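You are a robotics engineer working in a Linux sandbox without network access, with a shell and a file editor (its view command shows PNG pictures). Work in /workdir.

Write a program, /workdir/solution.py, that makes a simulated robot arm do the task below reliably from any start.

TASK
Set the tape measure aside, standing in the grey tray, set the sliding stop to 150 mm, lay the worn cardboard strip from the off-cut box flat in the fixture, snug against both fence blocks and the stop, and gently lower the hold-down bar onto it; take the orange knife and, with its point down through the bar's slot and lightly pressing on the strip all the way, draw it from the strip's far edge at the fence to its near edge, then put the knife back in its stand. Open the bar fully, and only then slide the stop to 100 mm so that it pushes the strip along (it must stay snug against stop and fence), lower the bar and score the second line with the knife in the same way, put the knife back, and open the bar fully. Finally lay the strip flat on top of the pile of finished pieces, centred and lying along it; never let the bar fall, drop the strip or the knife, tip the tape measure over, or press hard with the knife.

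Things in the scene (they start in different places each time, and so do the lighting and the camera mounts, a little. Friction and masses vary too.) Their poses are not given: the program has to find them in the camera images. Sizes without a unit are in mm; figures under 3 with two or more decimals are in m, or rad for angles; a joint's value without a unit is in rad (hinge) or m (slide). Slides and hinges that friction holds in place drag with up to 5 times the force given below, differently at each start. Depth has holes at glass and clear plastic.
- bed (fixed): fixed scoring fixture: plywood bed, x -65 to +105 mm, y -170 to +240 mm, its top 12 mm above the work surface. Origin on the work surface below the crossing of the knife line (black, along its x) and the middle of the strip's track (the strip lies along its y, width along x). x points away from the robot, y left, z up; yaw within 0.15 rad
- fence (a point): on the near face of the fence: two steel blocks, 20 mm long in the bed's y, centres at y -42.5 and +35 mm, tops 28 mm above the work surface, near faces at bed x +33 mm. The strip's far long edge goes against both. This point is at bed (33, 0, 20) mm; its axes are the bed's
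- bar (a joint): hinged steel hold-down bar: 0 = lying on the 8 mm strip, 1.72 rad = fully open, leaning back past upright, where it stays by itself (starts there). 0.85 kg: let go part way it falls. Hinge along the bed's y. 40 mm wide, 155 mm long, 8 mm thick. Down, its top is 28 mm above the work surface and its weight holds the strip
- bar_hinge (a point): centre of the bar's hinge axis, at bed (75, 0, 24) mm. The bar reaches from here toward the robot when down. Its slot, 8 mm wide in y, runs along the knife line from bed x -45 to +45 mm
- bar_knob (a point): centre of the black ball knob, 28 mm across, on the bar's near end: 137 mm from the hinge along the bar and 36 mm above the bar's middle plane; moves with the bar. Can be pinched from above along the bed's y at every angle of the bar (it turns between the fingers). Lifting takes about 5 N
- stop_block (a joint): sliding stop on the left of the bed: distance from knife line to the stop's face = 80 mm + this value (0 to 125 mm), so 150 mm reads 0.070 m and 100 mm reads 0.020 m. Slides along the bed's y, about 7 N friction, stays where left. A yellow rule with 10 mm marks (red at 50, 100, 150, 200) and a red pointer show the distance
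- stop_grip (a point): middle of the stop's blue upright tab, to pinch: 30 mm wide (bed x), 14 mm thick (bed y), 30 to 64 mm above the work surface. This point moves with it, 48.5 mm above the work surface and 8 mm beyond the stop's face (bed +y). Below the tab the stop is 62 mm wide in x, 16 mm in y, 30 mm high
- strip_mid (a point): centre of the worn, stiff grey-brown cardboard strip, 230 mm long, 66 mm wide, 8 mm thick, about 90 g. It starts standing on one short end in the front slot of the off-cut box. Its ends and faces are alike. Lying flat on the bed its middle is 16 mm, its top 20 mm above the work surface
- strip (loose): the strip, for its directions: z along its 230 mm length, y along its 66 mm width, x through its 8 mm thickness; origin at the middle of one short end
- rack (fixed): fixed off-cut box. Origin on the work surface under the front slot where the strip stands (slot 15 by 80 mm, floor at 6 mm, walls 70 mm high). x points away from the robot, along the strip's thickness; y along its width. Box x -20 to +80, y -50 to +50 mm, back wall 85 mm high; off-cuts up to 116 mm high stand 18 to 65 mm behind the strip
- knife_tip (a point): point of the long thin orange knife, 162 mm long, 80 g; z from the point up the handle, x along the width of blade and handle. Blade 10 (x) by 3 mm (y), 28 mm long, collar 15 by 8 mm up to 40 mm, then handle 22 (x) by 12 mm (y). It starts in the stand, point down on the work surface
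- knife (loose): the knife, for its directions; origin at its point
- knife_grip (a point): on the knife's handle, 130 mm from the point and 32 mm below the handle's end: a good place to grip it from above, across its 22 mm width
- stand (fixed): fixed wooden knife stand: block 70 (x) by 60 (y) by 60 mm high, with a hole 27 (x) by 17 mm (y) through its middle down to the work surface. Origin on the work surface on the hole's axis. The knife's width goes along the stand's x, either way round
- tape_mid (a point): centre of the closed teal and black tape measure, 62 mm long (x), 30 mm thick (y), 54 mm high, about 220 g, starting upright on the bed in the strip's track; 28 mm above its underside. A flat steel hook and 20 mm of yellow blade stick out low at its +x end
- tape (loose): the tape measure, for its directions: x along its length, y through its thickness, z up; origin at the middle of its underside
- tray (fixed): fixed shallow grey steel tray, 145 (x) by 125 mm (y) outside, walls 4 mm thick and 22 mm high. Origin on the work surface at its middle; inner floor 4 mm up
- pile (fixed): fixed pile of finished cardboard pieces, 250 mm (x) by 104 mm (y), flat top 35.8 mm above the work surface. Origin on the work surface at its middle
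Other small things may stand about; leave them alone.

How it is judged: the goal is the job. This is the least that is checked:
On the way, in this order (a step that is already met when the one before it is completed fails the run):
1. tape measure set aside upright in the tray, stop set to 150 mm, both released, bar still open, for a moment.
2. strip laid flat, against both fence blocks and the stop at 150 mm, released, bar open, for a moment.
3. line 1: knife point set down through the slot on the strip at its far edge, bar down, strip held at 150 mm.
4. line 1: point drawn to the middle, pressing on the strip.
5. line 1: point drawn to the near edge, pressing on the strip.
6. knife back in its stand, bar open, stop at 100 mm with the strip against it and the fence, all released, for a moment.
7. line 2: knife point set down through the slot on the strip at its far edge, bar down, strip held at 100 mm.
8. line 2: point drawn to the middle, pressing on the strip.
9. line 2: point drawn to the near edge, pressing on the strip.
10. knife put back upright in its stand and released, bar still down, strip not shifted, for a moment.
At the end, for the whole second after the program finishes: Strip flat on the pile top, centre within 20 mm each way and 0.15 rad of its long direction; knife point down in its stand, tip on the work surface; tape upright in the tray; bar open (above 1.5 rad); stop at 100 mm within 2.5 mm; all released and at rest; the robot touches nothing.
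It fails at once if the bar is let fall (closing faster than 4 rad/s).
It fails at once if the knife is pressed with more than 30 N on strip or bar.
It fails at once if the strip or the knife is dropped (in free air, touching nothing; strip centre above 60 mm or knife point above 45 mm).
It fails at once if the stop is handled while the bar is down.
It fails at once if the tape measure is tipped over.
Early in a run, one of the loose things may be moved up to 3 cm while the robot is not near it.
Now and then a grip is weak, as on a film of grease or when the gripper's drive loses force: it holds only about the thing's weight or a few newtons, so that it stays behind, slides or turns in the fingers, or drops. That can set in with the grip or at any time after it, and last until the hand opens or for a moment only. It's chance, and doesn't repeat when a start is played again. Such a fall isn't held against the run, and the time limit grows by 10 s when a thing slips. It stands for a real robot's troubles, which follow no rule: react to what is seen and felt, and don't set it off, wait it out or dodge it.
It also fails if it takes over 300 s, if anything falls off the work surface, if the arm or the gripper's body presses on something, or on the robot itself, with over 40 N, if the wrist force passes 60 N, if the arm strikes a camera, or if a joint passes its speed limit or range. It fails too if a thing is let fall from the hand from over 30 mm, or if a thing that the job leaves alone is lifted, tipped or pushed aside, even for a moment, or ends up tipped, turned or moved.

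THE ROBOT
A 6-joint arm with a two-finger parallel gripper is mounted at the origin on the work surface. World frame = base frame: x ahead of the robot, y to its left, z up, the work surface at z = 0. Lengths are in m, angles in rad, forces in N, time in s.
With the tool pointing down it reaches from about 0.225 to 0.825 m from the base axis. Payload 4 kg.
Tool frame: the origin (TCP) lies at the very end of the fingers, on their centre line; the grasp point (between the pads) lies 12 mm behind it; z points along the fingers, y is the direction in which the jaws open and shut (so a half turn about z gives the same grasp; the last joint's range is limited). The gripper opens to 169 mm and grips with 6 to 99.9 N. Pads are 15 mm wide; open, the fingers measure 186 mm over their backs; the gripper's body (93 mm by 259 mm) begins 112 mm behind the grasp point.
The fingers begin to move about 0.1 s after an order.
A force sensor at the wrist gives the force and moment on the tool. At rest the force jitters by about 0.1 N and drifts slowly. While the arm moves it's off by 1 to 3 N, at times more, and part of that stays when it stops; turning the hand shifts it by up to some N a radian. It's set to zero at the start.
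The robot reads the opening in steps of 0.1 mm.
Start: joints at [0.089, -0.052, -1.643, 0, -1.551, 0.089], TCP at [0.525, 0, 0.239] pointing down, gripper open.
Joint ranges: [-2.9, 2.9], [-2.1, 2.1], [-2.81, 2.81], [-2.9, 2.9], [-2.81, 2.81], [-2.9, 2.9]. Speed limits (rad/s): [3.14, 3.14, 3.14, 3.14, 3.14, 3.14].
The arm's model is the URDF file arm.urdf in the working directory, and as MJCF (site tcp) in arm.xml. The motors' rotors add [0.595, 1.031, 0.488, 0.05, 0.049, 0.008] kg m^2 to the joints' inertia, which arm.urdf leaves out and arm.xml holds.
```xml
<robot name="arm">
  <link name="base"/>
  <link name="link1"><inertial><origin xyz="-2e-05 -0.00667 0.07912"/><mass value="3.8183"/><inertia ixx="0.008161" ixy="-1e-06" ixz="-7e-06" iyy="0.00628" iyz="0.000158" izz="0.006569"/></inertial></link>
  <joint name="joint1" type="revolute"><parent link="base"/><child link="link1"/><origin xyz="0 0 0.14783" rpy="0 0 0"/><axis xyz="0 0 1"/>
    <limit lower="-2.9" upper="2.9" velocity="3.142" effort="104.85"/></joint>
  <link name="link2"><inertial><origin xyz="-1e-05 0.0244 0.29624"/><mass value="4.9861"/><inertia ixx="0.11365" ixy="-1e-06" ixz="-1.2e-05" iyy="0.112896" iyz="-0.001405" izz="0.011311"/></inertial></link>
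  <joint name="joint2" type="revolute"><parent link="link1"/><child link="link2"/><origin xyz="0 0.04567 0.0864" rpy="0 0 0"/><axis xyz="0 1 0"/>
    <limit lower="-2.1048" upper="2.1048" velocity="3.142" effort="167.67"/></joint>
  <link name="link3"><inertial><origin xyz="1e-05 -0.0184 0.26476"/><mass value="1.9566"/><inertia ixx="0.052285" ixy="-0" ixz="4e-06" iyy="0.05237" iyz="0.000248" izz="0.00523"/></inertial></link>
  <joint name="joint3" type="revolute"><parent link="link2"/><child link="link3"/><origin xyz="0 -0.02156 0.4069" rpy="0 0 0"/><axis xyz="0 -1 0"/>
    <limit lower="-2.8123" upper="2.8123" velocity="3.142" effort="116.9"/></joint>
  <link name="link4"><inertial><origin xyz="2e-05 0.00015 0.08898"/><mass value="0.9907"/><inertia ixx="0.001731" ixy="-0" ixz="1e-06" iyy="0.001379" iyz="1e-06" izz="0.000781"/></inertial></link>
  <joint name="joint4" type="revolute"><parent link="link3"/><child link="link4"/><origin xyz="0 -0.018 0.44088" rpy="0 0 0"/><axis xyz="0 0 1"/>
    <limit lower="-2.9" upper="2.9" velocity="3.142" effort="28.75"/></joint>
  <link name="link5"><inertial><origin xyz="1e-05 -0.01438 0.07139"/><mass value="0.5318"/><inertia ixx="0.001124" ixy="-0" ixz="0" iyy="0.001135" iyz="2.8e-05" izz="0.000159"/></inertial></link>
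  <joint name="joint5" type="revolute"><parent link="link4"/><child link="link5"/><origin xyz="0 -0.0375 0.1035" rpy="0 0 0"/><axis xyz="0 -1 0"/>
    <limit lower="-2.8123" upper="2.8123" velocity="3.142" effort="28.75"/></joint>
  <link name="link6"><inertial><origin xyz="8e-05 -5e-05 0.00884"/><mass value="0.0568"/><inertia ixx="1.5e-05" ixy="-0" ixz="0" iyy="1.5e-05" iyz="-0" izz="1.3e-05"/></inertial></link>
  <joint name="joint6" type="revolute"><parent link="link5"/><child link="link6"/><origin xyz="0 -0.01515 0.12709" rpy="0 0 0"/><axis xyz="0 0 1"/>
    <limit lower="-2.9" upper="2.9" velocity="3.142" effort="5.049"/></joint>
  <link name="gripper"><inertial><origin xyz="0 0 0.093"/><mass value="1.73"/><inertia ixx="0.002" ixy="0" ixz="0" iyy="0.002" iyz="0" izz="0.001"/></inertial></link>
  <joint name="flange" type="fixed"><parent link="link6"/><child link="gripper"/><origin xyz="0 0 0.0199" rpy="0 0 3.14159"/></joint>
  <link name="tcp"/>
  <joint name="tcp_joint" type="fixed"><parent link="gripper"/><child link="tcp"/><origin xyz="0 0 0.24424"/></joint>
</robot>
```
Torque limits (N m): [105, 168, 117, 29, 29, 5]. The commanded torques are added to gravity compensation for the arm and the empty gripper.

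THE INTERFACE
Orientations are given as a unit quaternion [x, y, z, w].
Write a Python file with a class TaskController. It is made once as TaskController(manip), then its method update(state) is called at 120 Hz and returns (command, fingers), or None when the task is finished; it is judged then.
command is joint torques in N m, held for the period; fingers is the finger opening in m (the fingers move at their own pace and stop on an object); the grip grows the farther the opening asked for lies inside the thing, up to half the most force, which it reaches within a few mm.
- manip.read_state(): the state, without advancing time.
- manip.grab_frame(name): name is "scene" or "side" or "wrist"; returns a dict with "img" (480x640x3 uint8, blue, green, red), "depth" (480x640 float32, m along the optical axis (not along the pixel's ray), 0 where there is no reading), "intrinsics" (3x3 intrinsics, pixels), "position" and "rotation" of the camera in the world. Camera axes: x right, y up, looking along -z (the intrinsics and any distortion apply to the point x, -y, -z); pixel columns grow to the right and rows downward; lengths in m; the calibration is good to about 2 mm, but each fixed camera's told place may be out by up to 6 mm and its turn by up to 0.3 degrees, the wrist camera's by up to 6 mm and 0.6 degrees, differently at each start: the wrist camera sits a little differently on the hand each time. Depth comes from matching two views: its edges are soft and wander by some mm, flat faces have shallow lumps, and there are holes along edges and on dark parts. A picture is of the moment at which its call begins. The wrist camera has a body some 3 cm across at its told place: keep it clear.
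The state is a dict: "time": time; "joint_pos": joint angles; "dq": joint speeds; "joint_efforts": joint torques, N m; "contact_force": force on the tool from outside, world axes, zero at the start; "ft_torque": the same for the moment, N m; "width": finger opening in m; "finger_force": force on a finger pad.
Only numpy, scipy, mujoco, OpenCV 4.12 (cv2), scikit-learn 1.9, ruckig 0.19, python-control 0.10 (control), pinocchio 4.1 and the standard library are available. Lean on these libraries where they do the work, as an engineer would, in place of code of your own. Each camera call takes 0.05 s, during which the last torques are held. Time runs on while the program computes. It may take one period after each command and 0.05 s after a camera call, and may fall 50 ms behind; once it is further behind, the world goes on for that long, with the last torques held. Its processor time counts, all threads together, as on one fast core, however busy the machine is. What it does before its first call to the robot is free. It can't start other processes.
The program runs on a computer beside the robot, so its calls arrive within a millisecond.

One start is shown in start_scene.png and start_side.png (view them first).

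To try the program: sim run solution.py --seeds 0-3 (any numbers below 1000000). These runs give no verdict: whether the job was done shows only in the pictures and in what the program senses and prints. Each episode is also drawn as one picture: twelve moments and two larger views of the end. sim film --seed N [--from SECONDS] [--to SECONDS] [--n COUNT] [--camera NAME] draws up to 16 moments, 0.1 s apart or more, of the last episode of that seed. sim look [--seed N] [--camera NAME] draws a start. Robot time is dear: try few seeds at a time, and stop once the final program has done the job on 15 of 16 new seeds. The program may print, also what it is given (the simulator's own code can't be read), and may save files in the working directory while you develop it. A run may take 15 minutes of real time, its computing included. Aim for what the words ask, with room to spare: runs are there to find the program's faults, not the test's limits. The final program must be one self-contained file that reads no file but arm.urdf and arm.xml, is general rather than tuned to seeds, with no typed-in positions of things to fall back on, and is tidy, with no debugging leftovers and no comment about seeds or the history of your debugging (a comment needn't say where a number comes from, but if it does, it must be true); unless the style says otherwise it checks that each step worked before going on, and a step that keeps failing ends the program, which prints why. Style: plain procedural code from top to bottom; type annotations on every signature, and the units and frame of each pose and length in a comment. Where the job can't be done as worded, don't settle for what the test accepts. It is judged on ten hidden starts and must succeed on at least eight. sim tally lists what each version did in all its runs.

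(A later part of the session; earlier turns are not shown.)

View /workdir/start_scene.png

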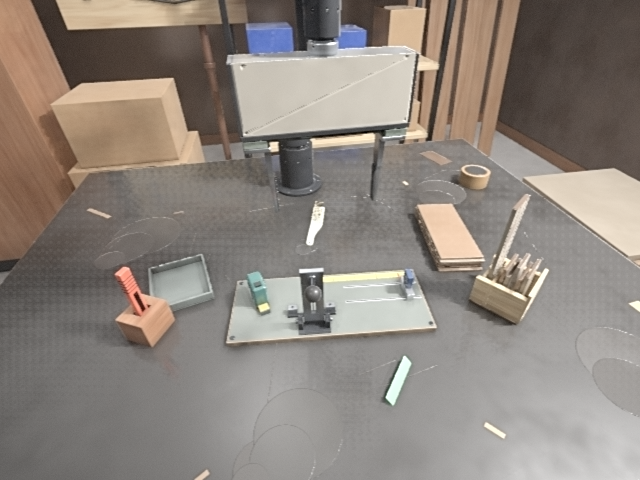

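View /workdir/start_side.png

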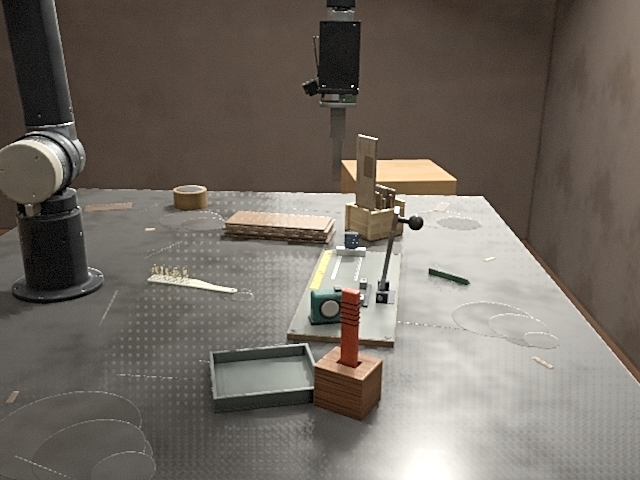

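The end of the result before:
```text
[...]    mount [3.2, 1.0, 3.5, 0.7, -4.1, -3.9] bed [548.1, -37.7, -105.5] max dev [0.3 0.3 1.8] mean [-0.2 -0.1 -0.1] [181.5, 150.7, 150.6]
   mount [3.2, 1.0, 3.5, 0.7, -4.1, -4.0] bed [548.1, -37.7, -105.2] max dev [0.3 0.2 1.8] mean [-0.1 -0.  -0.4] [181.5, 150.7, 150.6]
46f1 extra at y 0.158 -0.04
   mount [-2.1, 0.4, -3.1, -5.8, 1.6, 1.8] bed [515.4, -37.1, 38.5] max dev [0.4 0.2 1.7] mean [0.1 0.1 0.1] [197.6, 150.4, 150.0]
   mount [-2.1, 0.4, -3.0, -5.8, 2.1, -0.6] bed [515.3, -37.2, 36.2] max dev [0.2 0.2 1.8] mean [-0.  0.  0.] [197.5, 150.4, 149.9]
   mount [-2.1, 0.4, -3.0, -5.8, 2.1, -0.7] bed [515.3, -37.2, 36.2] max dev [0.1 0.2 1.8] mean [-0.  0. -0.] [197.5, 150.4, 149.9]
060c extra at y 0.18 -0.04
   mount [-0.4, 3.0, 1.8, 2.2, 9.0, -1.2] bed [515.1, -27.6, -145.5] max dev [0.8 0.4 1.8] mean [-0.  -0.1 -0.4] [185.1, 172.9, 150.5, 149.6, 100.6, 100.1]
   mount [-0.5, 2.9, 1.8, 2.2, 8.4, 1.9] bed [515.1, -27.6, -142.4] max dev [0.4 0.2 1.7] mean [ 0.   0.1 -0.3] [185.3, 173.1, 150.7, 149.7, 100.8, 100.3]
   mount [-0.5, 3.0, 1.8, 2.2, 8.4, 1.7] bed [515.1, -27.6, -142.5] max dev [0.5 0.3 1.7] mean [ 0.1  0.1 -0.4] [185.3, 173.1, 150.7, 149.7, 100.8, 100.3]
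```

```bash
cd /workdir && PYTHONPATH=dev python - <<'E'
from ed import Ed
e=Ed()
e.rep("    for turn, shift in ((0.0, 0.0), (np.pi / 2, 0.04), (-np.pi / 2, -0.06)):\n",
"    for turn, shift in ((0.0, 0.11), (np.pi / 2, 0.07), (0.0, -0.1), (-np.pi / 2, -0.06)):  # rad; m along the bed\n")
e.rep('''    """From wrist views of the bed at different hand yaws: the camera's mount correction and the bed's pose.

    The work surface fixes the camera's height and tilt, the bed's outline the rest.
''','''    """From wrist views of the bed: the camera's mount correction (camera frame) and the bed's pose.

    The work surface fixes the camera's height and tilt. The bed's outline fixes its sideways shift,
    given views at different hand yaws, and its yaw, given views from places far apart.
''')
e.rep("tolerance: float = 0.001) -> Steps[View]:","tolerance: float = 0.0012) -> Steps[View]:")
e.rep('''            yield from drag(robot, end[:3, 3], 0.04)
''','''            if abs(face - setting) < 0.003:  # a fine correction goes by the error seen, from where the tab is felt
                end = at(*((setting - face) * scene.bed[:3, 1])) @ tool(robot)
            yield from drag(robot, end[:3, 3], 0.04)
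''')
e.rep("STOP_SETTINGS[-1], 0.0016)","STOP_SETTINGS[-1], 0.0018)")
e.rep("setting: float) -> tuple[float, float] | None:\n    \"\"\"Gaps","setting: float) -> Array | None:\n    \"\"\"Gaps")
e.rep("return (fence_gap, stop_gap) if flat","return np.array([fence_gap, stop_gap]) if flat")
e.cut("def nudge(","def seat_strip(",'''def nudge(robot: Robot, flush: Pose, gap: float) -> Steps[bool]:
    """Push the strip across a gap (m) with the closed fingertips; flush is the tool pose with no gap left.

    True if the strip was felt to come up against something where it should.
    """
    start, resisted, felt = flush @ at(-gap - 0.007), -flush[:3, 0], False
    robot.opening = 0.0
    yield from travel(robot, raised(start, 0.03))
    if (yield from reach(robot, start)):
        if (yield from move(robot, flush @ at(-0.003), 0.03, pressed(robot, 4.0, resisted))):
            yield from wait(robot, 0.1)
            felt = not (yield from move(robot, flush @ at(0.0015), CREEP / 2, pressed(robot, 4.0, resisted)))
            yield from wait(robot, 0.15)
        yield from move(robot, forward(robot.target) @ at(-0.005), 0.05)
    return felt


''')
e.cut("    tips = BED_TOP + 0.002","    raise JobError(\"the strip would not lie snug",'''    tips = BED_TOP + 0.002  # m, height of the nudging fingertips
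    bias = np.zeros(2)  # m, what the camera reads for each gap when the strip has just been felt to touch
    side, felt = 0, False
    for _ in range(2 * ATTEMPTS + 2):
        strip, view = yield from find_strip(robot, scene)
        gaps = strip_gaps(scene.bed, strip, setting)
        if gaps is None:
            yield from move_strip(robot, scene, strip, view, places, np.vstack([scene.fixture, scene.tall]))
            felt = False
            continue
        if felt:
            bias[side] = np.clip(gaps[side] - SNUG / 2, 0, SNUG)
        side = int(np.argmax(gaps - bias))
        if gaps[side] - bias[side] < SNUG:
            report(robot, f"the strip is {gaps[0] * 1000:.1f} mm from the fence, {gaps[1] * 1000:.1f} mm from the stop")
            return
        to_fence = hand(FENCE_X - STRIP_SIZE[1] - PAD_HALF_WIDTH, np.mean(FENCE_BLOCKS_Y), tips)  # bed frame
        to_stop = hand(-gaps[0] / 2, setting - STRIP_SIZE[0] - PAD_HALF_WIDTH, tips, np.pi / 2)  # bed frame
        felt = yield from nudge(robot, scene.bed @ (to_fence, to_stop)[side], gaps[side])
''')
e.rep("    bias = np.zeros(2)  # m, what the camera reads for each gap when the strip has just been felt to touch\n","    bias = np.zeros(2)  # m, allowance for a gap that the camera reads although the strip was felt to touch\n")
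e.save()
E
awk 'length>120{print FILENAME": "FNR": "length}' solution.py
cat > dev/fh.py <<'E'
import sys; sys.path.insert(0,'/workdir/dev')
from faults import *
def job(robot):
    scene=yield from S.survey(robot)
    print('mount',np.round(np.r_[robot.mount[:3,3],S.Rotation.from_matrix(robot.mount[:3,:3]).as_rotvec()]*1e3,1),'bed yaw',round(S.heading(scene.bed),3))
    v=yield from S.look_down(robot,S.transform(scene.bed,[0,.158,0]),S.heading(scene.bed),.2)
    mid=scene.bed@S.at(*S.BED_MIDDLE);d=S.inverse(mid)@S.fit_block(v,mid,S.BED_SIZE,.012,0,.008)
    t=S.inverse(scene.bed)@S.see_tape(v)
    print('check',np.round(np.r_[d[:2,3],S.heading(d)]*1e3,1),'stop',round(S.see_stop(v,scene.bed),4),'tape',t[:3,3].round(3),round(S.heading(t),2))
TaskController=make([],job)
E
sim run dev/fh.py --seeds 316,105,300-303,305,307-311 2>&1 | grep -v "drawn\|printed\|found the\|peaks"
```

```text
seed 316: ran (11.93 s, 0.88 s of it while the program computed)
    /workdir/dev/data/r29122_08dc
    mount [ 0.4 -4.2 -6.5  2.9  7.   3.2] bed yaw 0.005
    check [-0.1 -0.   0.5] stop 0.1938 tape [-0.009 -0.047  0.012] 0.54
seed 105: ran (12.22 s, 0.8 s of it while the program computed)
    /workdir/dev/data/r29122_18e5
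    mount [-4.7 -1.5 -2.6 -0.8  1.1 -8.5] bed yaw 0.003
    check [-0.3  0.2 -0.7] stop 0.1909 tape [-0.004 -0.106  0.012] -0.01
seed 300: ran (12.15 s, 0.82 s of it while the program computed)
    /workdir/dev/data/r29122_7efc
    mount [-1.8  1.3 -1.3 -0.8  7.8  5.9] bed yaw -0.142
    check [-0.1  0.2 -0.2] stop 0.1962 tape [-0.012 -0.083  0.012] -0.69
seed 301: ran (12.04 s, 0.84 s of it while the program computed)
    /workdir/dev/data/r29122_3127
    mount [ 0.6  1.1  0.7 -0.2 -4.3 -0.2] bed yaw 0.128
    check [-0.1  0.1 -1.5] stop 0.1951 tape [ 0.006 -0.054  0.012] -0.74
seed 302: ran (12.13 s, 0.73 s of it while the program computed)
    /workdir/dev/data/r29136_2cd9
    mount [0.  4.1 0.9 1.5 3.1 5.7] bed yaw 0.017
    check [-0.1 -0.  -0.3] stop 0.1909 tape [-0.008 -0.103  0.012] 0.32
seed 303: ran (12.11 s, 0.76 s of it while the program computed)
    /workdir/dev/data/r29136_2a14
    mount [-2.9 -2.9 -0.9 -5.6  0.8  5. ] bed yaw -0.068
    check [-0.1 -0.1  1.1] stop 0.1925 tape [ 0.005 -0.117  0.012] 0.54
seed 305: ran (12.05 s, 0.77 s of it while the program computed)
    /workdir/dev/data/r29136_2516
    mount [-1.2 -3.2  1.7  3.8  1.9 -2.9] bed yaw 0.014
    check [-0.3 -0.   0.1] stop 0.1767 tape [-0.01  -0.067  0.012] 0.05
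seed 307: ran (12.0 s, 0.74 s of it while the program computed)
    /workdir/dev/data/r29137_44b6
    mount [-4.9 -3.6 -0.6 -3.4  4.9 -7.6] bed yaw 0.121
    check [-0.  -0.1 -0.3] stop 0.198 tape [-0.007 -0.115  0.012] 0.46
seed 308: ran (12.03 s, 0.63 s of it while the program computed)
    /workdir/dev/data/r29151_edb7
    mount [ 3.8 -5.3 -2.4 -5.1 -2.5 -2.6] bed yaw 0.002
    check [-0.2 -0.1 -1. ] stop 0.1824 tape [-0.006 -0.12   0.012] 0.42
seed 309: ran (11.98 s, 0.8 s of it while the program computed)
    /workdir/dev/data/r29151_c66c
    mount [ 1.2 -5.9 -1.2  7.8 -2.1  5.9] bed yaw 0.036
    check [0.1 0.1 0.3] stop 0.1898 tape [-0.007 -0.064  0.012] -0.2
seed 310: ran (12.11 s, 0.72 s of it while the program computed)
    /workdir/dev/data/r29151_a493
    mount [ 1.9 -2.8 -1.  -2.9  2.6  3.8] bed yaw 0.056
    check [0.2 0.2 0.6] stop 0.1812 tape [-0.006 -0.102  0.012] 0.27
seed 311: ran (12.15 s, 0.77 s of it while the program computed)
    /workdir/dev/data/r29151_2582
    mount [-0.5 -1.5  2.3 -6.9 -5.4  3. ] bed yaw 0.061
    check [-0.1  0.2 -0.3] stop 0.1979 tape [-0.009 -0.048  0.012] -0.62
12 run
```

```bash
cd /workdir && md5sum solution.py && sim run solution.py --seeds 316,108-111 2>&1 | tail -150
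```

```text
44673e157e4079c00f7a86d45200c292  solution.py
seed 316: ran (158.85 s, 1.05 s of it while the program computed)
  peaks (forces smoothed over 0.04 s; joint_speed as a share of its limit): {'wrist_N': 13.26, 'joint_speed': 0.67}
  printed:
      9.3 s: found the fixture, the tray, the knife stand, the pile and the strip
     19.4 s: the tape measure stands in the tray, 0 mm from its middle
     27.7 s: the stop is at 150.4 mm
     31.6 s: the grip gave way while lifting: putting the thing back
     59.6 s: the strip is -0.2 mm from the fence, 0.4 mm from the stop
     67.4 s: the bar is at 0.00 rad
     80.0 s: scored the line, pressing with 5.4 to 7.7 N
     87.5 s: the knife is in its stand, its point -0.2 mm above the work surface
     96.5 s: the bar is at 1.73 rad
    104.2 s: the stop is at 100.4 mm
    105.4 s: the strip is -0.2 mm from the fence, -0.2 mm from the stop
    113.1 s: the bar is at 0.00 rad
    125.5 s: scored the line, pressing with 5.2 to 8.2 N
    133.0 s: the knife is in its stand, its point -0.2 mm above the work surface
    141.6 s: the bar is at 1.73 rad
    156.0 s: the strip lies on the pile, 0.8 mm off centre, turned 0.003 rad
    157.3 s: the stop is at 100.5 mm
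    157.6 s: done
seed 108: ran (160.64 s, 1.32 s of it while the program computed)
  peaks (forces smoothed over 0.04 s; joint_speed as a share of its limit): {'wrist_N': 13.76, 'joint_speed': 0.67}
  printed:
      9.4 s: found the fixture, the tray, the knife stand, the pile and the strip
     19.5 s: the tape measure stands in the tray, 1 mm from its middle
     27.4 s: the stop is at 150.5 mm
     48.1 s: the strip is 0.3 mm from the fence, -0.2 mm from the stop
     55.8 s: the bar is at -0.00 rad
     60.3 s: the grip gave way while lifting: putting the thing back
     73.5 s: scored the line, pressing with 5.3 to 7.9 N
     81.1 s: the knife is in its stand, its point -0.5 mm above the work surface
     90.2 s: the bar is at 1.72 rad
     98.0 s: the stop is at 100.7 mm
     99.1 s: the strip is 0.4 mm from the fence, -0.4 mm from the stop
    106.9 s: the bar is at 0.00 rad
    119.5 s: scored the line, pressing with 5.3 to 7.6 N
    127.0 s: the knife is in its stand, its point -0.5 mm above the work surface
    135.8 s: the bar is at 1.72 rad
    140.7 s: the grip gave way while lifting: putting the thing back
    157.8 s: the strip lies on the pile, 1.3 mm off centre, turned 0.001 rad
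    159.1 s: the stop is at 101.1 mm
    159.3 s: done
seed 109: ran (154.5 s, 0.99 s of it while the program computed)
  peaks (forces smoothed over 0.04 s; joint_speed as a share of its limit): {'wrist_N': 10.6, 'joint_speed': 0.67}
  printed:
      9.4 s: found the fixture, the tray, the knife stand, the pile and the strip
     19.1 s: the tape measure stands in the tray, 0 mm from its middle
     26.9 s: the stop is at 150.5 mm
     53.7 s: the strip is -0.2 mm from the fence, 0.8 mm from the stop
     61.4 s: the bar is at 0.00 rad
     74.3 s: scored the line, pressing with 5.3 to 8.3 N
     82.0 s: the knife is in its stand, its point 0.4 mm above the work surface
     91.3 s: the bar is at 1.72 rad
     99.0 s: the stop is at 100.5 mm
    100.1 s: the strip is -0.1 mm from the fence, 0.2 mm from the stop
    107.9 s: the bar is at 0.00 rad
    120.7 s: scored the line, pressing with 5.2 to 8.3 N
    128.5 s: the knife is in its stand, its point 0.2 mm above the work surface
    137.4 s: the bar is at 1.72 rad
    151.8 s: the strip lies on the pile, 0.8 mm off centre, turned 0.001 rad
    152.9 s: the stop is at 100.9 mm
    153.2 s: done
seed 110: ran (154.52 s, 1.05 s of it while the program computed)
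  peaks (forces smoothed over 0.04 s; joint_speed as a share of its limit): {'wrist_N': 14.14, 'joint_speed': 0.68}
  printed:
      9.3 s: found the fixture, the tray, the knife stand, the pile and the strip
     19.4 s: the tape measure stands in the tray, 1 mm from its middle
     27.3 s: the stop is at 150.5 mm
     54.0 s: the strip is -0.1 mm from the fence, 0.6 mm from the stop
     61.7 s: the bar is at 0.00 rad
     74.6 s: scored the line, pressing with 5.5 to 7.9 N
     82.2 s: the knife is in its stand, its point 0.2 mm above the work surface
     91.4 s: the bar is at 1.72 rad
     99.2 s: the stop is at 100.5 mm
    100.4 s: the strip is 0.1 mm from the fence, 0.1 mm from the stop
    108.1 s: the bar is at 0.00 rad
    120.8 s: scored the line, pressing with 5.3 to 7.9 N
    128.4 s: the knife is in its stand, its point 0.2 mm above the work surface
    137.3 s: the bar is at 1.72 rad
    151.7 s: the strip lies on the pile, 0.6 mm off centre, turned 0.001 rad
    153.0 s: the stop is at 100.4 mm
    153.2 s: done
seed 111: ran (148.98 s, 1.01 s of it while the program computed)
  peaks (forces smoothed over 0.04 s; joint_speed as a share of its limit): {'wrist_N': 14.15, 'joint_speed': 0.67}
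  printed:
      9.3 s: found the fixture, the tray, the knife stand, the pile and the strip
     19.6 s: the tape measure stands in the tray, 0 mm from its middle
     27.2 s: the stop is at 150.6 mm
     48.8 s: the strip is 0.6 mm from the fence, 0.5 mm from the stop
     56.5 s: the bar is at 0.00 rad
     69.2 s: scored the line, pressing with 5.6 to 8.2 N
     76.9 s: the knife is in its stand, its point 0.1 mm above the work surface
     86.0 s: the bar is at 1.72 rad
     93.8 s: the stop is at 100.3 mm
     94.9 s: the strip is 0.7 mm from the fence, 0.5 mm from the stop
    102.7 s: the bar is at 0.00 rad
    115.3 s: scored the line, pressing with 5.5 to 7.6 N
    122.9 s: the knife is in its stand, its point 0.1 mm above the work surface
    131.7 s: the bar is at 1.72 rad
    146.2 s: the strip lies on the pile, 0.8 mm off centre, turned 0.002 rad
    147.4 s: the stop is at 100.4 mm
    147.7 s: done
seed 108 drawn, picture: /workdir/pics/film_49_108.png
seed 109 drawn, picture: /workdir/pics/film_49_109.png
seed 110 drawn, picture: /workdir/pics/film_49_110.png
seed 111 drawn, picture: /workdir/pics/film_49_111.png
seed 316 drawn, picture: /workdir/pics/film_49_316.png
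5 run
```

```bash
cd /workdir && sim run solution.py --seeds 112-115 2>&1 | tail -150
cat > dev/ends.py <<'E'
import sys,glob,cv2,numpy as np,os
rows=[]
for s in sys.argv[1:]:
    f=max(glob.glob(f'pics/film_*_{s}.png'),key=os.path.getmtime);im=cv2.imread(f)
    r=np.hstack([cv2.resize(im[:225,:300],(400,300)),cv2.resize(im[450:675,900:],(400,300)),cv2.resize(im[675:],(800,300),interpolation=cv2.INTER_AREA)])
    cv2.putText(r,s,(5,60),0,1,(0,0,255),2);rows.append(r)
cv2.imwrite('pics/a.png',np.vstack(rows))
E
python dev/ends.py 108 109 110 111; cp pics/a.png pics/b.png; python dev/ends.py 112 113 114 115
```

```text
seed 112: ran (154.92 s, 1.08 s of it while the program computed)
  peaks (forces smoothed over 0.04 s; joint_speed as a share of its limit): {'wrist_N': 13.5, 'joint_speed': 0.68}
  printed:
      9.4 s: found the fixture, the tray, the knife stand, the pile and the strip
     19.8 s: the tape measure stands in the tray, 1 mm from its middle
     28.2 s: the stop is at 150.5 mm
     55.2 s: the strip is -0.0 mm from the fence, 0.1 mm from the stop
     62.9 s: the bar is at 0.00 rad
     75.5 s: scored the line, pressing with 5.3 to 7.6 N
     83.1 s: the knife is in its stand, its point -0.0 mm above the work surface
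     92.1 s: the bar is at 1.72 rad
     99.9 s: the stop is at 100.2 mm
    101.1 s: the strip is -0.0 mm from the fence, 0.1 mm from the stop
    108.8 s: the bar is at 0.00 rad
    121.4 s: scored the line, pressing with 5.5 to 7.9 N
    128.9 s: the knife is in its stand, its point 0.1 mm above the work surface
    137.7 s: the bar is at 1.72 rad
    152.2 s: the strip lies on the pile, 1.0 mm off centre, turned 0.000 rad
    153.4 s: the stop is at 100.2 mm
    153.6 s: done
seed 113: ran (161.41 s, 1.02 s of it while the program computed)
  peaks (forces smoothed over 0.04 s; joint_speed as a share of its limit): {'wrist_N': 14.26, 'joint_speed': 0.68}
  printed:
      9.3 s: found the fixture, the tray, the knife stand, the pile and the strip
     27.3 s: the tape measure stands in the tray, 2 mm from its middle
     35.3 s: the stop is at 150.4 mm
     62.5 s: the strip is 0.2 mm from the fence, 0.7 mm from the stop
     70.2 s: the bar is at 0.00 rad
     82.6 s: scored the line, pressing with 5.4 to 7.9 N
     89.9 s: the knife is in its stand, its point 0.4 mm above the work surface
     98.9 s: the bar is at 1.72 rad
    106.7 s: the stop is at 100.3 mm
    107.8 s: the strip is 0.0 mm from the fence, 0.8 mm from the stop
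    115.6 s: the bar is at 0.00 rad
    127.9 s: scored the line, pressing with 5.3 to 8.1 N
    135.3 s: the knife is in its stand, its point 0.3 mm above the work surface
    143.9 s: the bar is at 1.72 rad
    158.6 s: the strip lies on the pile, 1.5 mm off centre, turned 0.001 rad
    159.9 s: the stop is at 100.5 mm
    160.1 s: done
seed 114: ran (153.62 s, 1.08 s of it while the program computed)
  peaks (forces smoothed over 0.04 s; joint_speed as a share of its limit): {'wrist_N': 14.19, 'joint_speed': 0.69}
  printed:
      9.4 s: found the fixture, the tray, the knife stand, the pile and the strip
     19.5 s: the tape measure stands in the tray, 0 mm from its middle
     27.3 s: the stop is at 150.6 mm
     53.3 s: the strip is -0.3 mm from the fence, 0.3 mm from the stop
     61.0 s: the bar is at -0.00 rad
     73.9 s: scored the line, pressing with 5.2 to 8.3 N
     81.3 s: the knife is in its stand, its point -0.4 mm above the work surface
     90.5 s: the bar is at 1.72 rad
     98.3 s: the stop is at 100.4 mm
     99.4 s: the strip is -0.1 mm from the fence, -0.2 mm from the stop
    107.2 s: the bar is at 0.00 rad
    120.0 s: scored the line, pressing with 5.3 to 7.7 N
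    127.5 s: the knife is in its stand, its point -0.2 mm above the work surface
    136.4 s: the bar is at 1.72 rad
    150.8 s: the strip lies on the pile, 0.4 mm off centre, turned 0.004 rad
    152.1 s: the stop is at 100.5 mm
    152.3 s: done
seed 115: ran (154.62 s, 0.97 s of it while the program computed)
  peaks (forces smoothed over 0.04 s; joint_speed as a share of its limit): {'wrist_N': 14.68, 'joint_speed': 0.69}
  printed:
      9.4 s: found the fixture, the tray, the knife stand, the pile and the strip
     19.2 s: the tape measure stands in the tray, 1 mm from its middle
     27.1 s: the stop is at 150.1 mm
     53.5 s: the strip is -0.0 mm from the fence, 0.3 mm from the stop
     61.3 s: the bar is at 0.00 rad
     74.3 s: scored the line, pressing with 5.4 to 8.1 N
     82.0 s: the knife is in its stand, its point -0.3 mm above the work surface
     91.3 s: the bar is at 1.72 rad
     99.1 s: the stop is at 99.9 mm
    100.2 s: the strip is -0.2 mm from the fence, -0.0 mm from the stop
    107.9 s: the bar is at -0.00 rad
    120.8 s: scored the line, pressing with 5.5 to 7.9 N
    128.6 s: the knife is in its stand, its point -0.3 mm above the work surface
    137.5 s: the bar is at 1.72 rad
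    151.9 s: the strip lies on the pile, 1.3 mm off centre, turned 0.000 rad
    153.1 s: the stop is at 100.4 mm
    153.3 s: done
seed 112 drawn, picture: /workdir/pics/film_53_112.png
seed 113 drawn, picture: /workdir/pics/film_53_113.png
seed 114 drawn, picture: /workdir/pics/film_53_114.png
seed 115 drawn, picture: /workdir/pics/film_53_115.png
4 run
```

View /workdir/pics/b.png

View /workdir/pics/a.png

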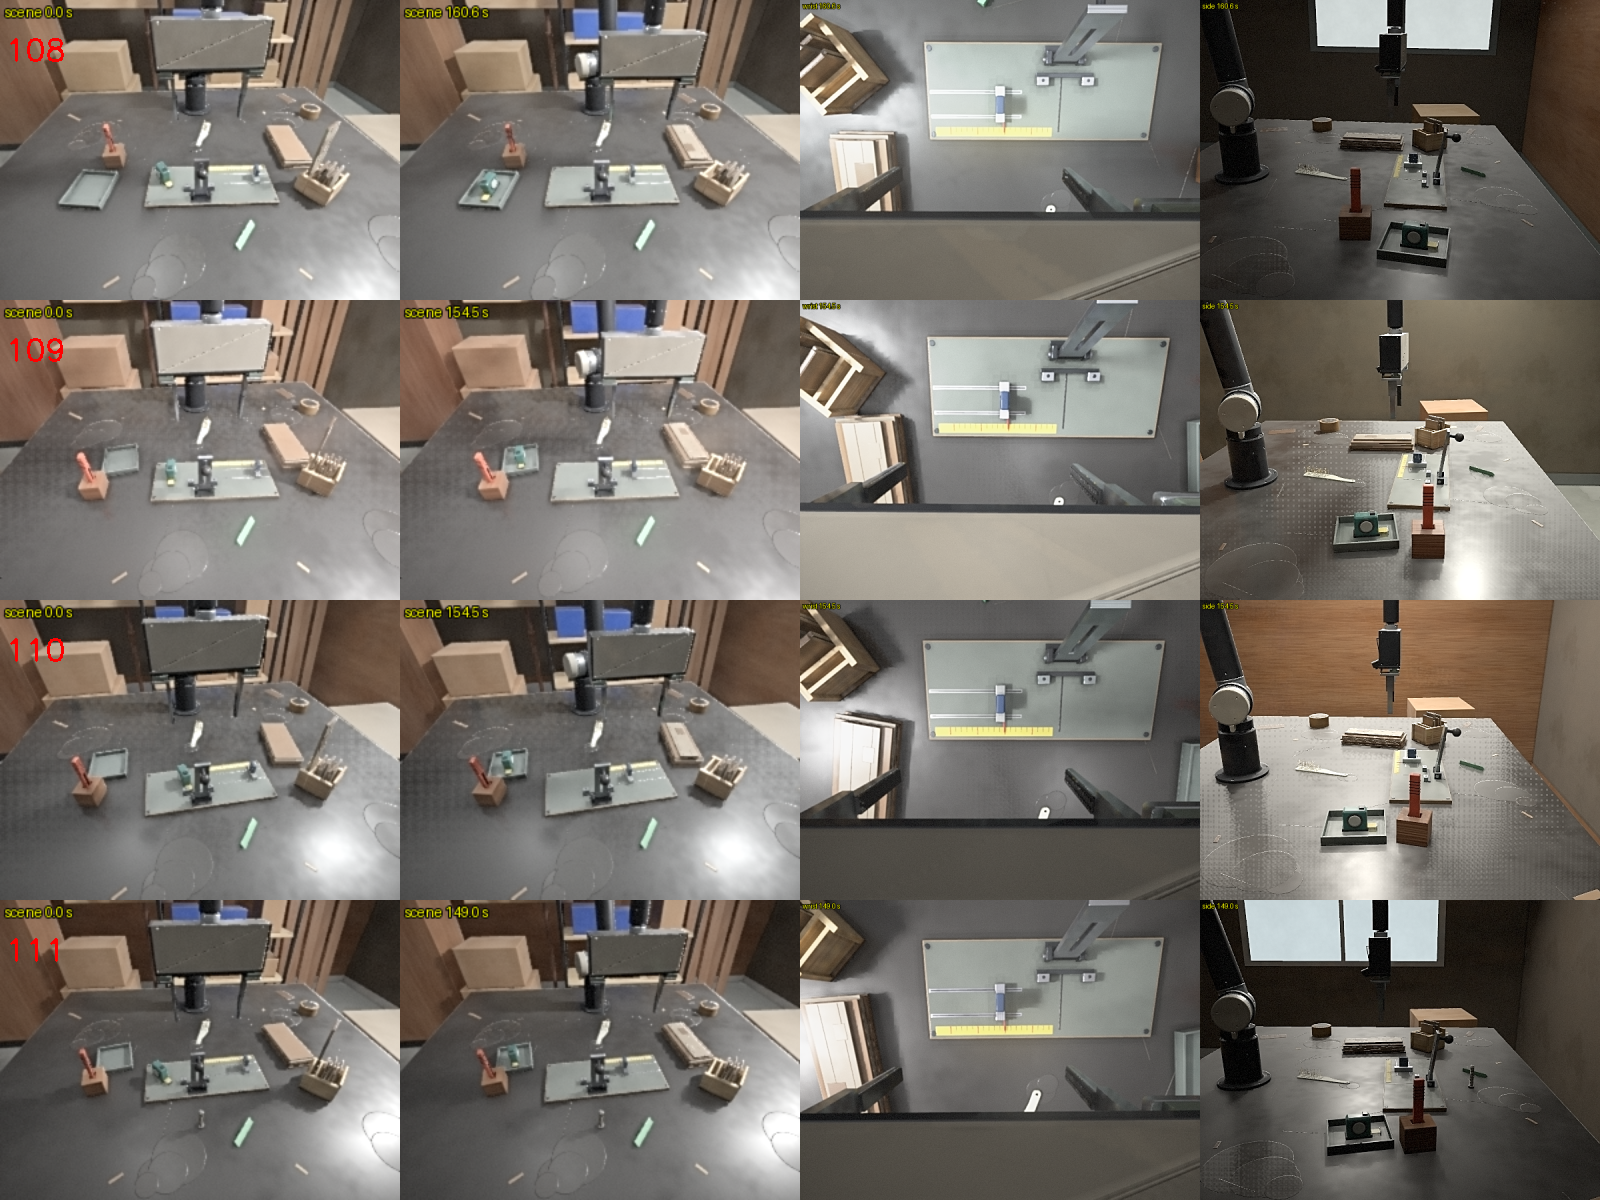

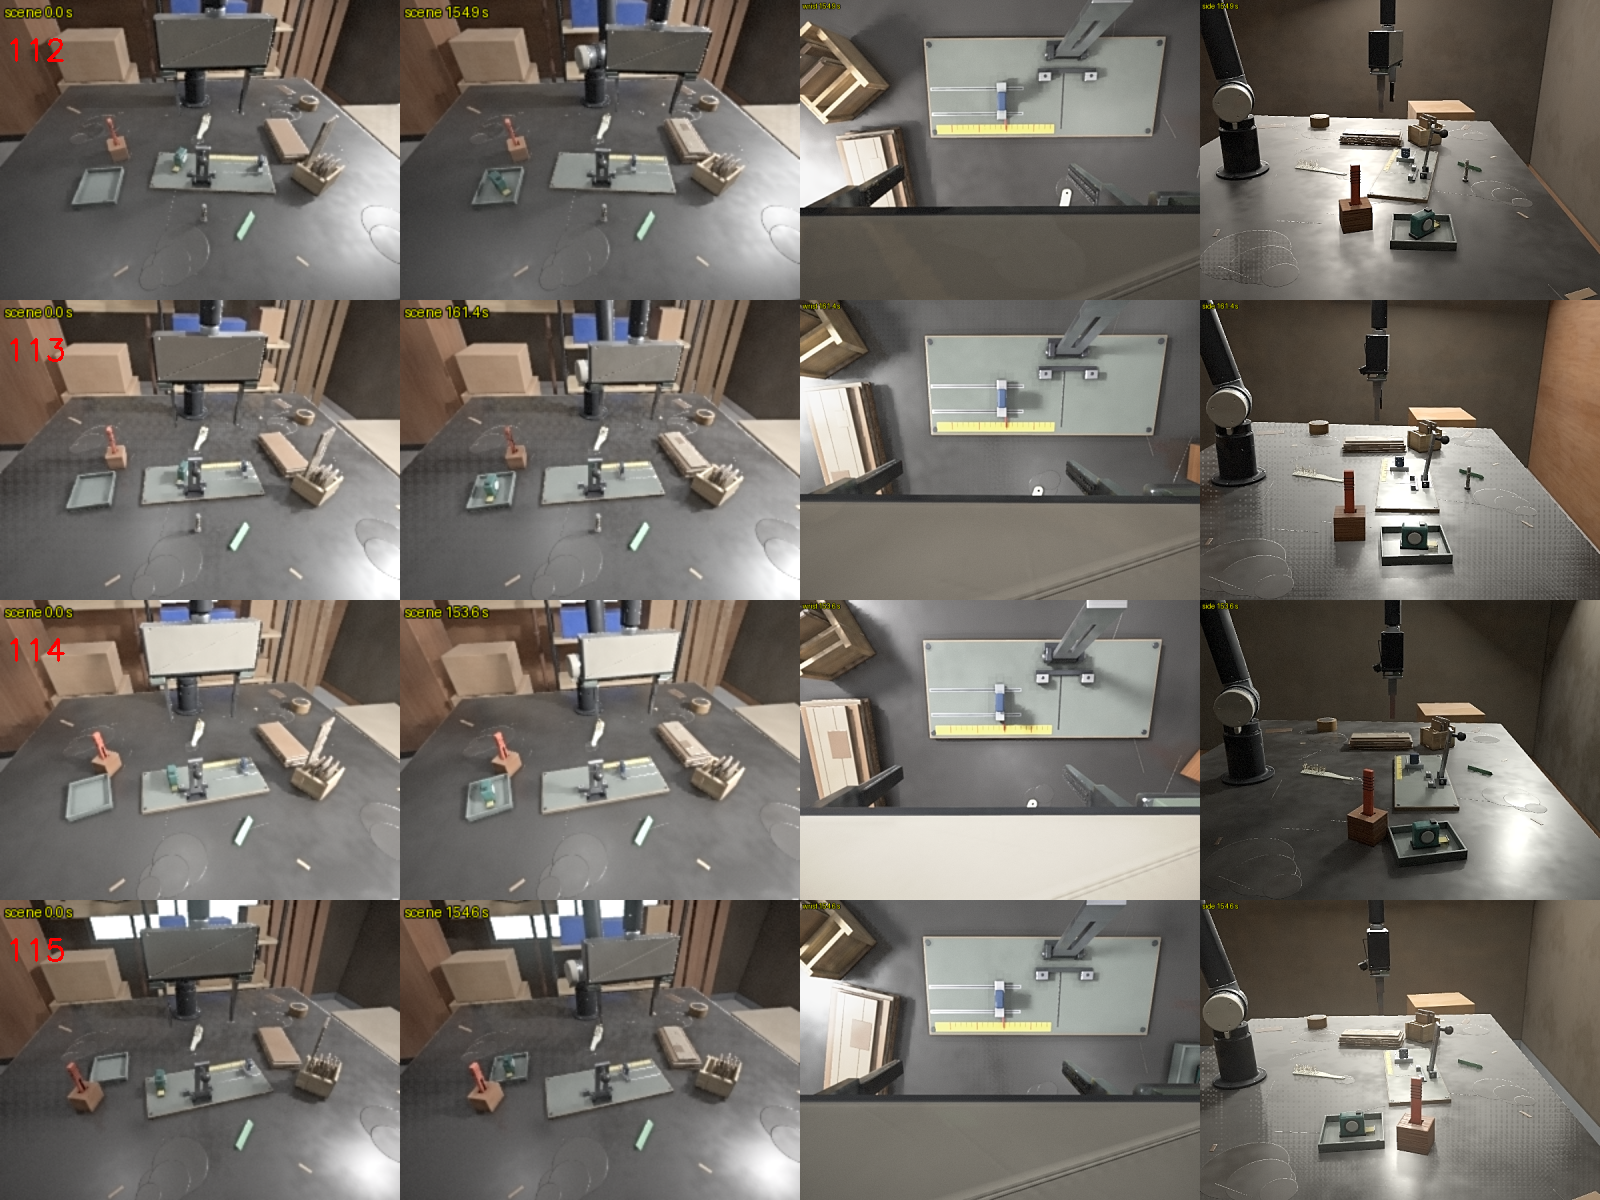

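```bash
cd /workdir && sim run solution.py --seeds 116-119 2>&1 | tail -150; python dev/ends.py 116 117 118 119; cp pics/a.png pics/b.png
```

```text
seed 116: ran (158.55 s, 0.98 s of it while the program computed)
  peaks (forces smoothed over 0.04 s; joint_speed as a share of its limit): {'wrist_N': 13.51, 'joint_speed': 0.69}
  printed:
      9.5 s: found the fixture, the tray, the knife stand, the pile and the strip
     19.4 s: the tape measure stands in the tray, 1 mm from its middle
     27.9 s: the stop is at 150.2 mm
     53.9 s: the strip is -0.2 mm from the fence, 0.5 mm from the stop
     61.6 s: the bar is at 0.00 rad
     74.2 s: scored the line, pressing with 5.4 to 8.0 N
     81.7 s: the knife is in its stand, its point 0.2 mm above the work surface
     90.8 s: the bar is at 1.72 rad
     98.6 s: the stop is at 100.2 mm
     99.7 s: the strip is 0.1 mm from the fence, 0.2 mm from the stop
    107.4 s: the bar is at 0.00 rad
    112.0 s: the grip gave way while lifting: putting the thing back
    125.0 s: scored the line, pressing with 5.5 to 8.2 N
    132.6 s: the knife is in its stand, its point 0.4 mm above the work surface
    141.5 s: the bar is at 1.72 rad
    155.8 s: the strip lies on the pile, 0.9 mm off centre, turned 0.000 rad
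    157.0 s: the stop is at 100.4 mm
    157.2 s: done
seed 117: ran (152.82 s, 1.07 s of it while the program computed)
  peaks (forces smoothed over 0.04 s; joint_speed as a share of its limit): {'wrist_N': 11.39, 'joint_speed': 0.68}
  printed:
      9.3 s: found the fixture, the tray, the knife stand, the pile and the strip
     19.1 s: the tape measure stands in the tray, 0 mm from its middle
     26.8 s: the stop is at 150.1 mm
     53.0 s: the strip is -0.2 mm from the fence, 0.7 mm from the stop
     60.7 s: the bar is at 0.00 rad
     73.4 s: scored the line, pressing with 5.3 to 8.4 N
     80.9 s: the knife is in its stand, its point 0.3 mm above the work surface
     90.1 s: the bar is at 1.72 rad
     97.8 s: the stop is at 99.7 mm
     99.0 s: the strip is 0.2 mm from the fence, 0.4 mm from the stop
    106.7 s: the bar is at 0.00 rad
    119.3 s: scored the line, pressing with 5.4 to 8.2 N
    126.9 s: the knife is in its stand, its point 0.3 mm above the work surface
    135.7 s: the bar is at 1.72 rad
    150.0 s: the strip lies on the pile, 0.8 mm off centre, turned 0.003 rad
    151.3 s: the stop is at 100.1 mm
    151.5 s: done
seed 118: ran (153.87 s, 1.05 s of it while the program computed)
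  peaks (forces smoothed over 0.04 s; joint_speed as a share of its limit): {'wrist_N': 12.31, 'joint_speed': 0.67}
  printed:
      9.4 s: found the fixture, the tray, the knife stand, the pile and the strip
     19.4 s: the tape measure stands in the tray, 0 mm from its middle
     27.7 s: the stop is at 150.2 mm
     54.0 s: the strip is 0.0 mm from the fence, 0.3 mm from the stop
     61.8 s: the bar is at 0.00 rad
     74.6 s: scored the line, pressing with 5.4 to 7.8 N
     82.2 s: the knife is in its stand, its point -0.3 mm above the work surface
     91.2 s: the bar is at 1.72 rad
     99.0 s: the stop is at 100.7 mm
    100.2 s: the strip is 0.1 mm from the fence, -0.4 mm from the stop
    107.9 s: the bar is at 0.00 rad
    120.5 s: scored the line, pressing with 5.4 to 8.0 N
    128.1 s: the knife is in its stand, its point -0.3 mm above the work surface
    136.8 s: the bar is at 1.72 rad
    151.1 s: the strip lies on the pile, 1.3 mm off centre, turned 0.002 rad
    152.3 s: the stop is at 100.3 mm
    152.6 s: done
seed 119: ran (155.6 s, 1.11 s of it while the program computed)
  peaks (forces smoothed over 0.04 s; joint_speed as a share of its limit): {'wrist_N': 13.69, 'joint_speed': 0.68}
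  printed:
      9.3 s: found the fixture, the tray, the knife stand, the pile and the strip
     20.5 s: the tape measure stands in the tray, 3 mm from its middle
     28.1 s: the stop is at 150.6 mm
     55.0 s: the strip is 0.1 mm from the fence, 0.4 mm from the stop
     62.7 s: the bar is at 0.00 rad
     75.6 s: scored the line, pressing with 5.3 to 8.0 N
     83.3 s: the knife is in its stand, its point -0.2 mm above the work surface
     92.5 s: the bar is at 1.72 rad
    100.3 s: the stop is at 100.3 mm
    101.4 s: the strip is 0.2 mm from the fence, -0.1 mm from the stop
    109.2 s: the bar is at 0.00 rad
    121.9 s: scored the line, pressing with 5.3 to 7.8 N
    129.6 s: the knife is in its stand, its point -0.2 mm above the work surface
    138.4 s: the bar is at 1.72 rad
    152.8 s: the strip lies on the pile, 0.8 mm off centre, turned 0.000 rad
    154.1 s: the stop is at 100.1 mm
    154.3 s: done
seed 116 drawn, picture: /workdir/pics/film_57_116.png
seed 117 drawn, picture: /workdir/pics/film_57_117.png
seed 118 drawn, picture: /workdir/pics/film_57_118.png
seed 119 drawn, picture: /workdir/pics/film_57_119.png
4 run
```

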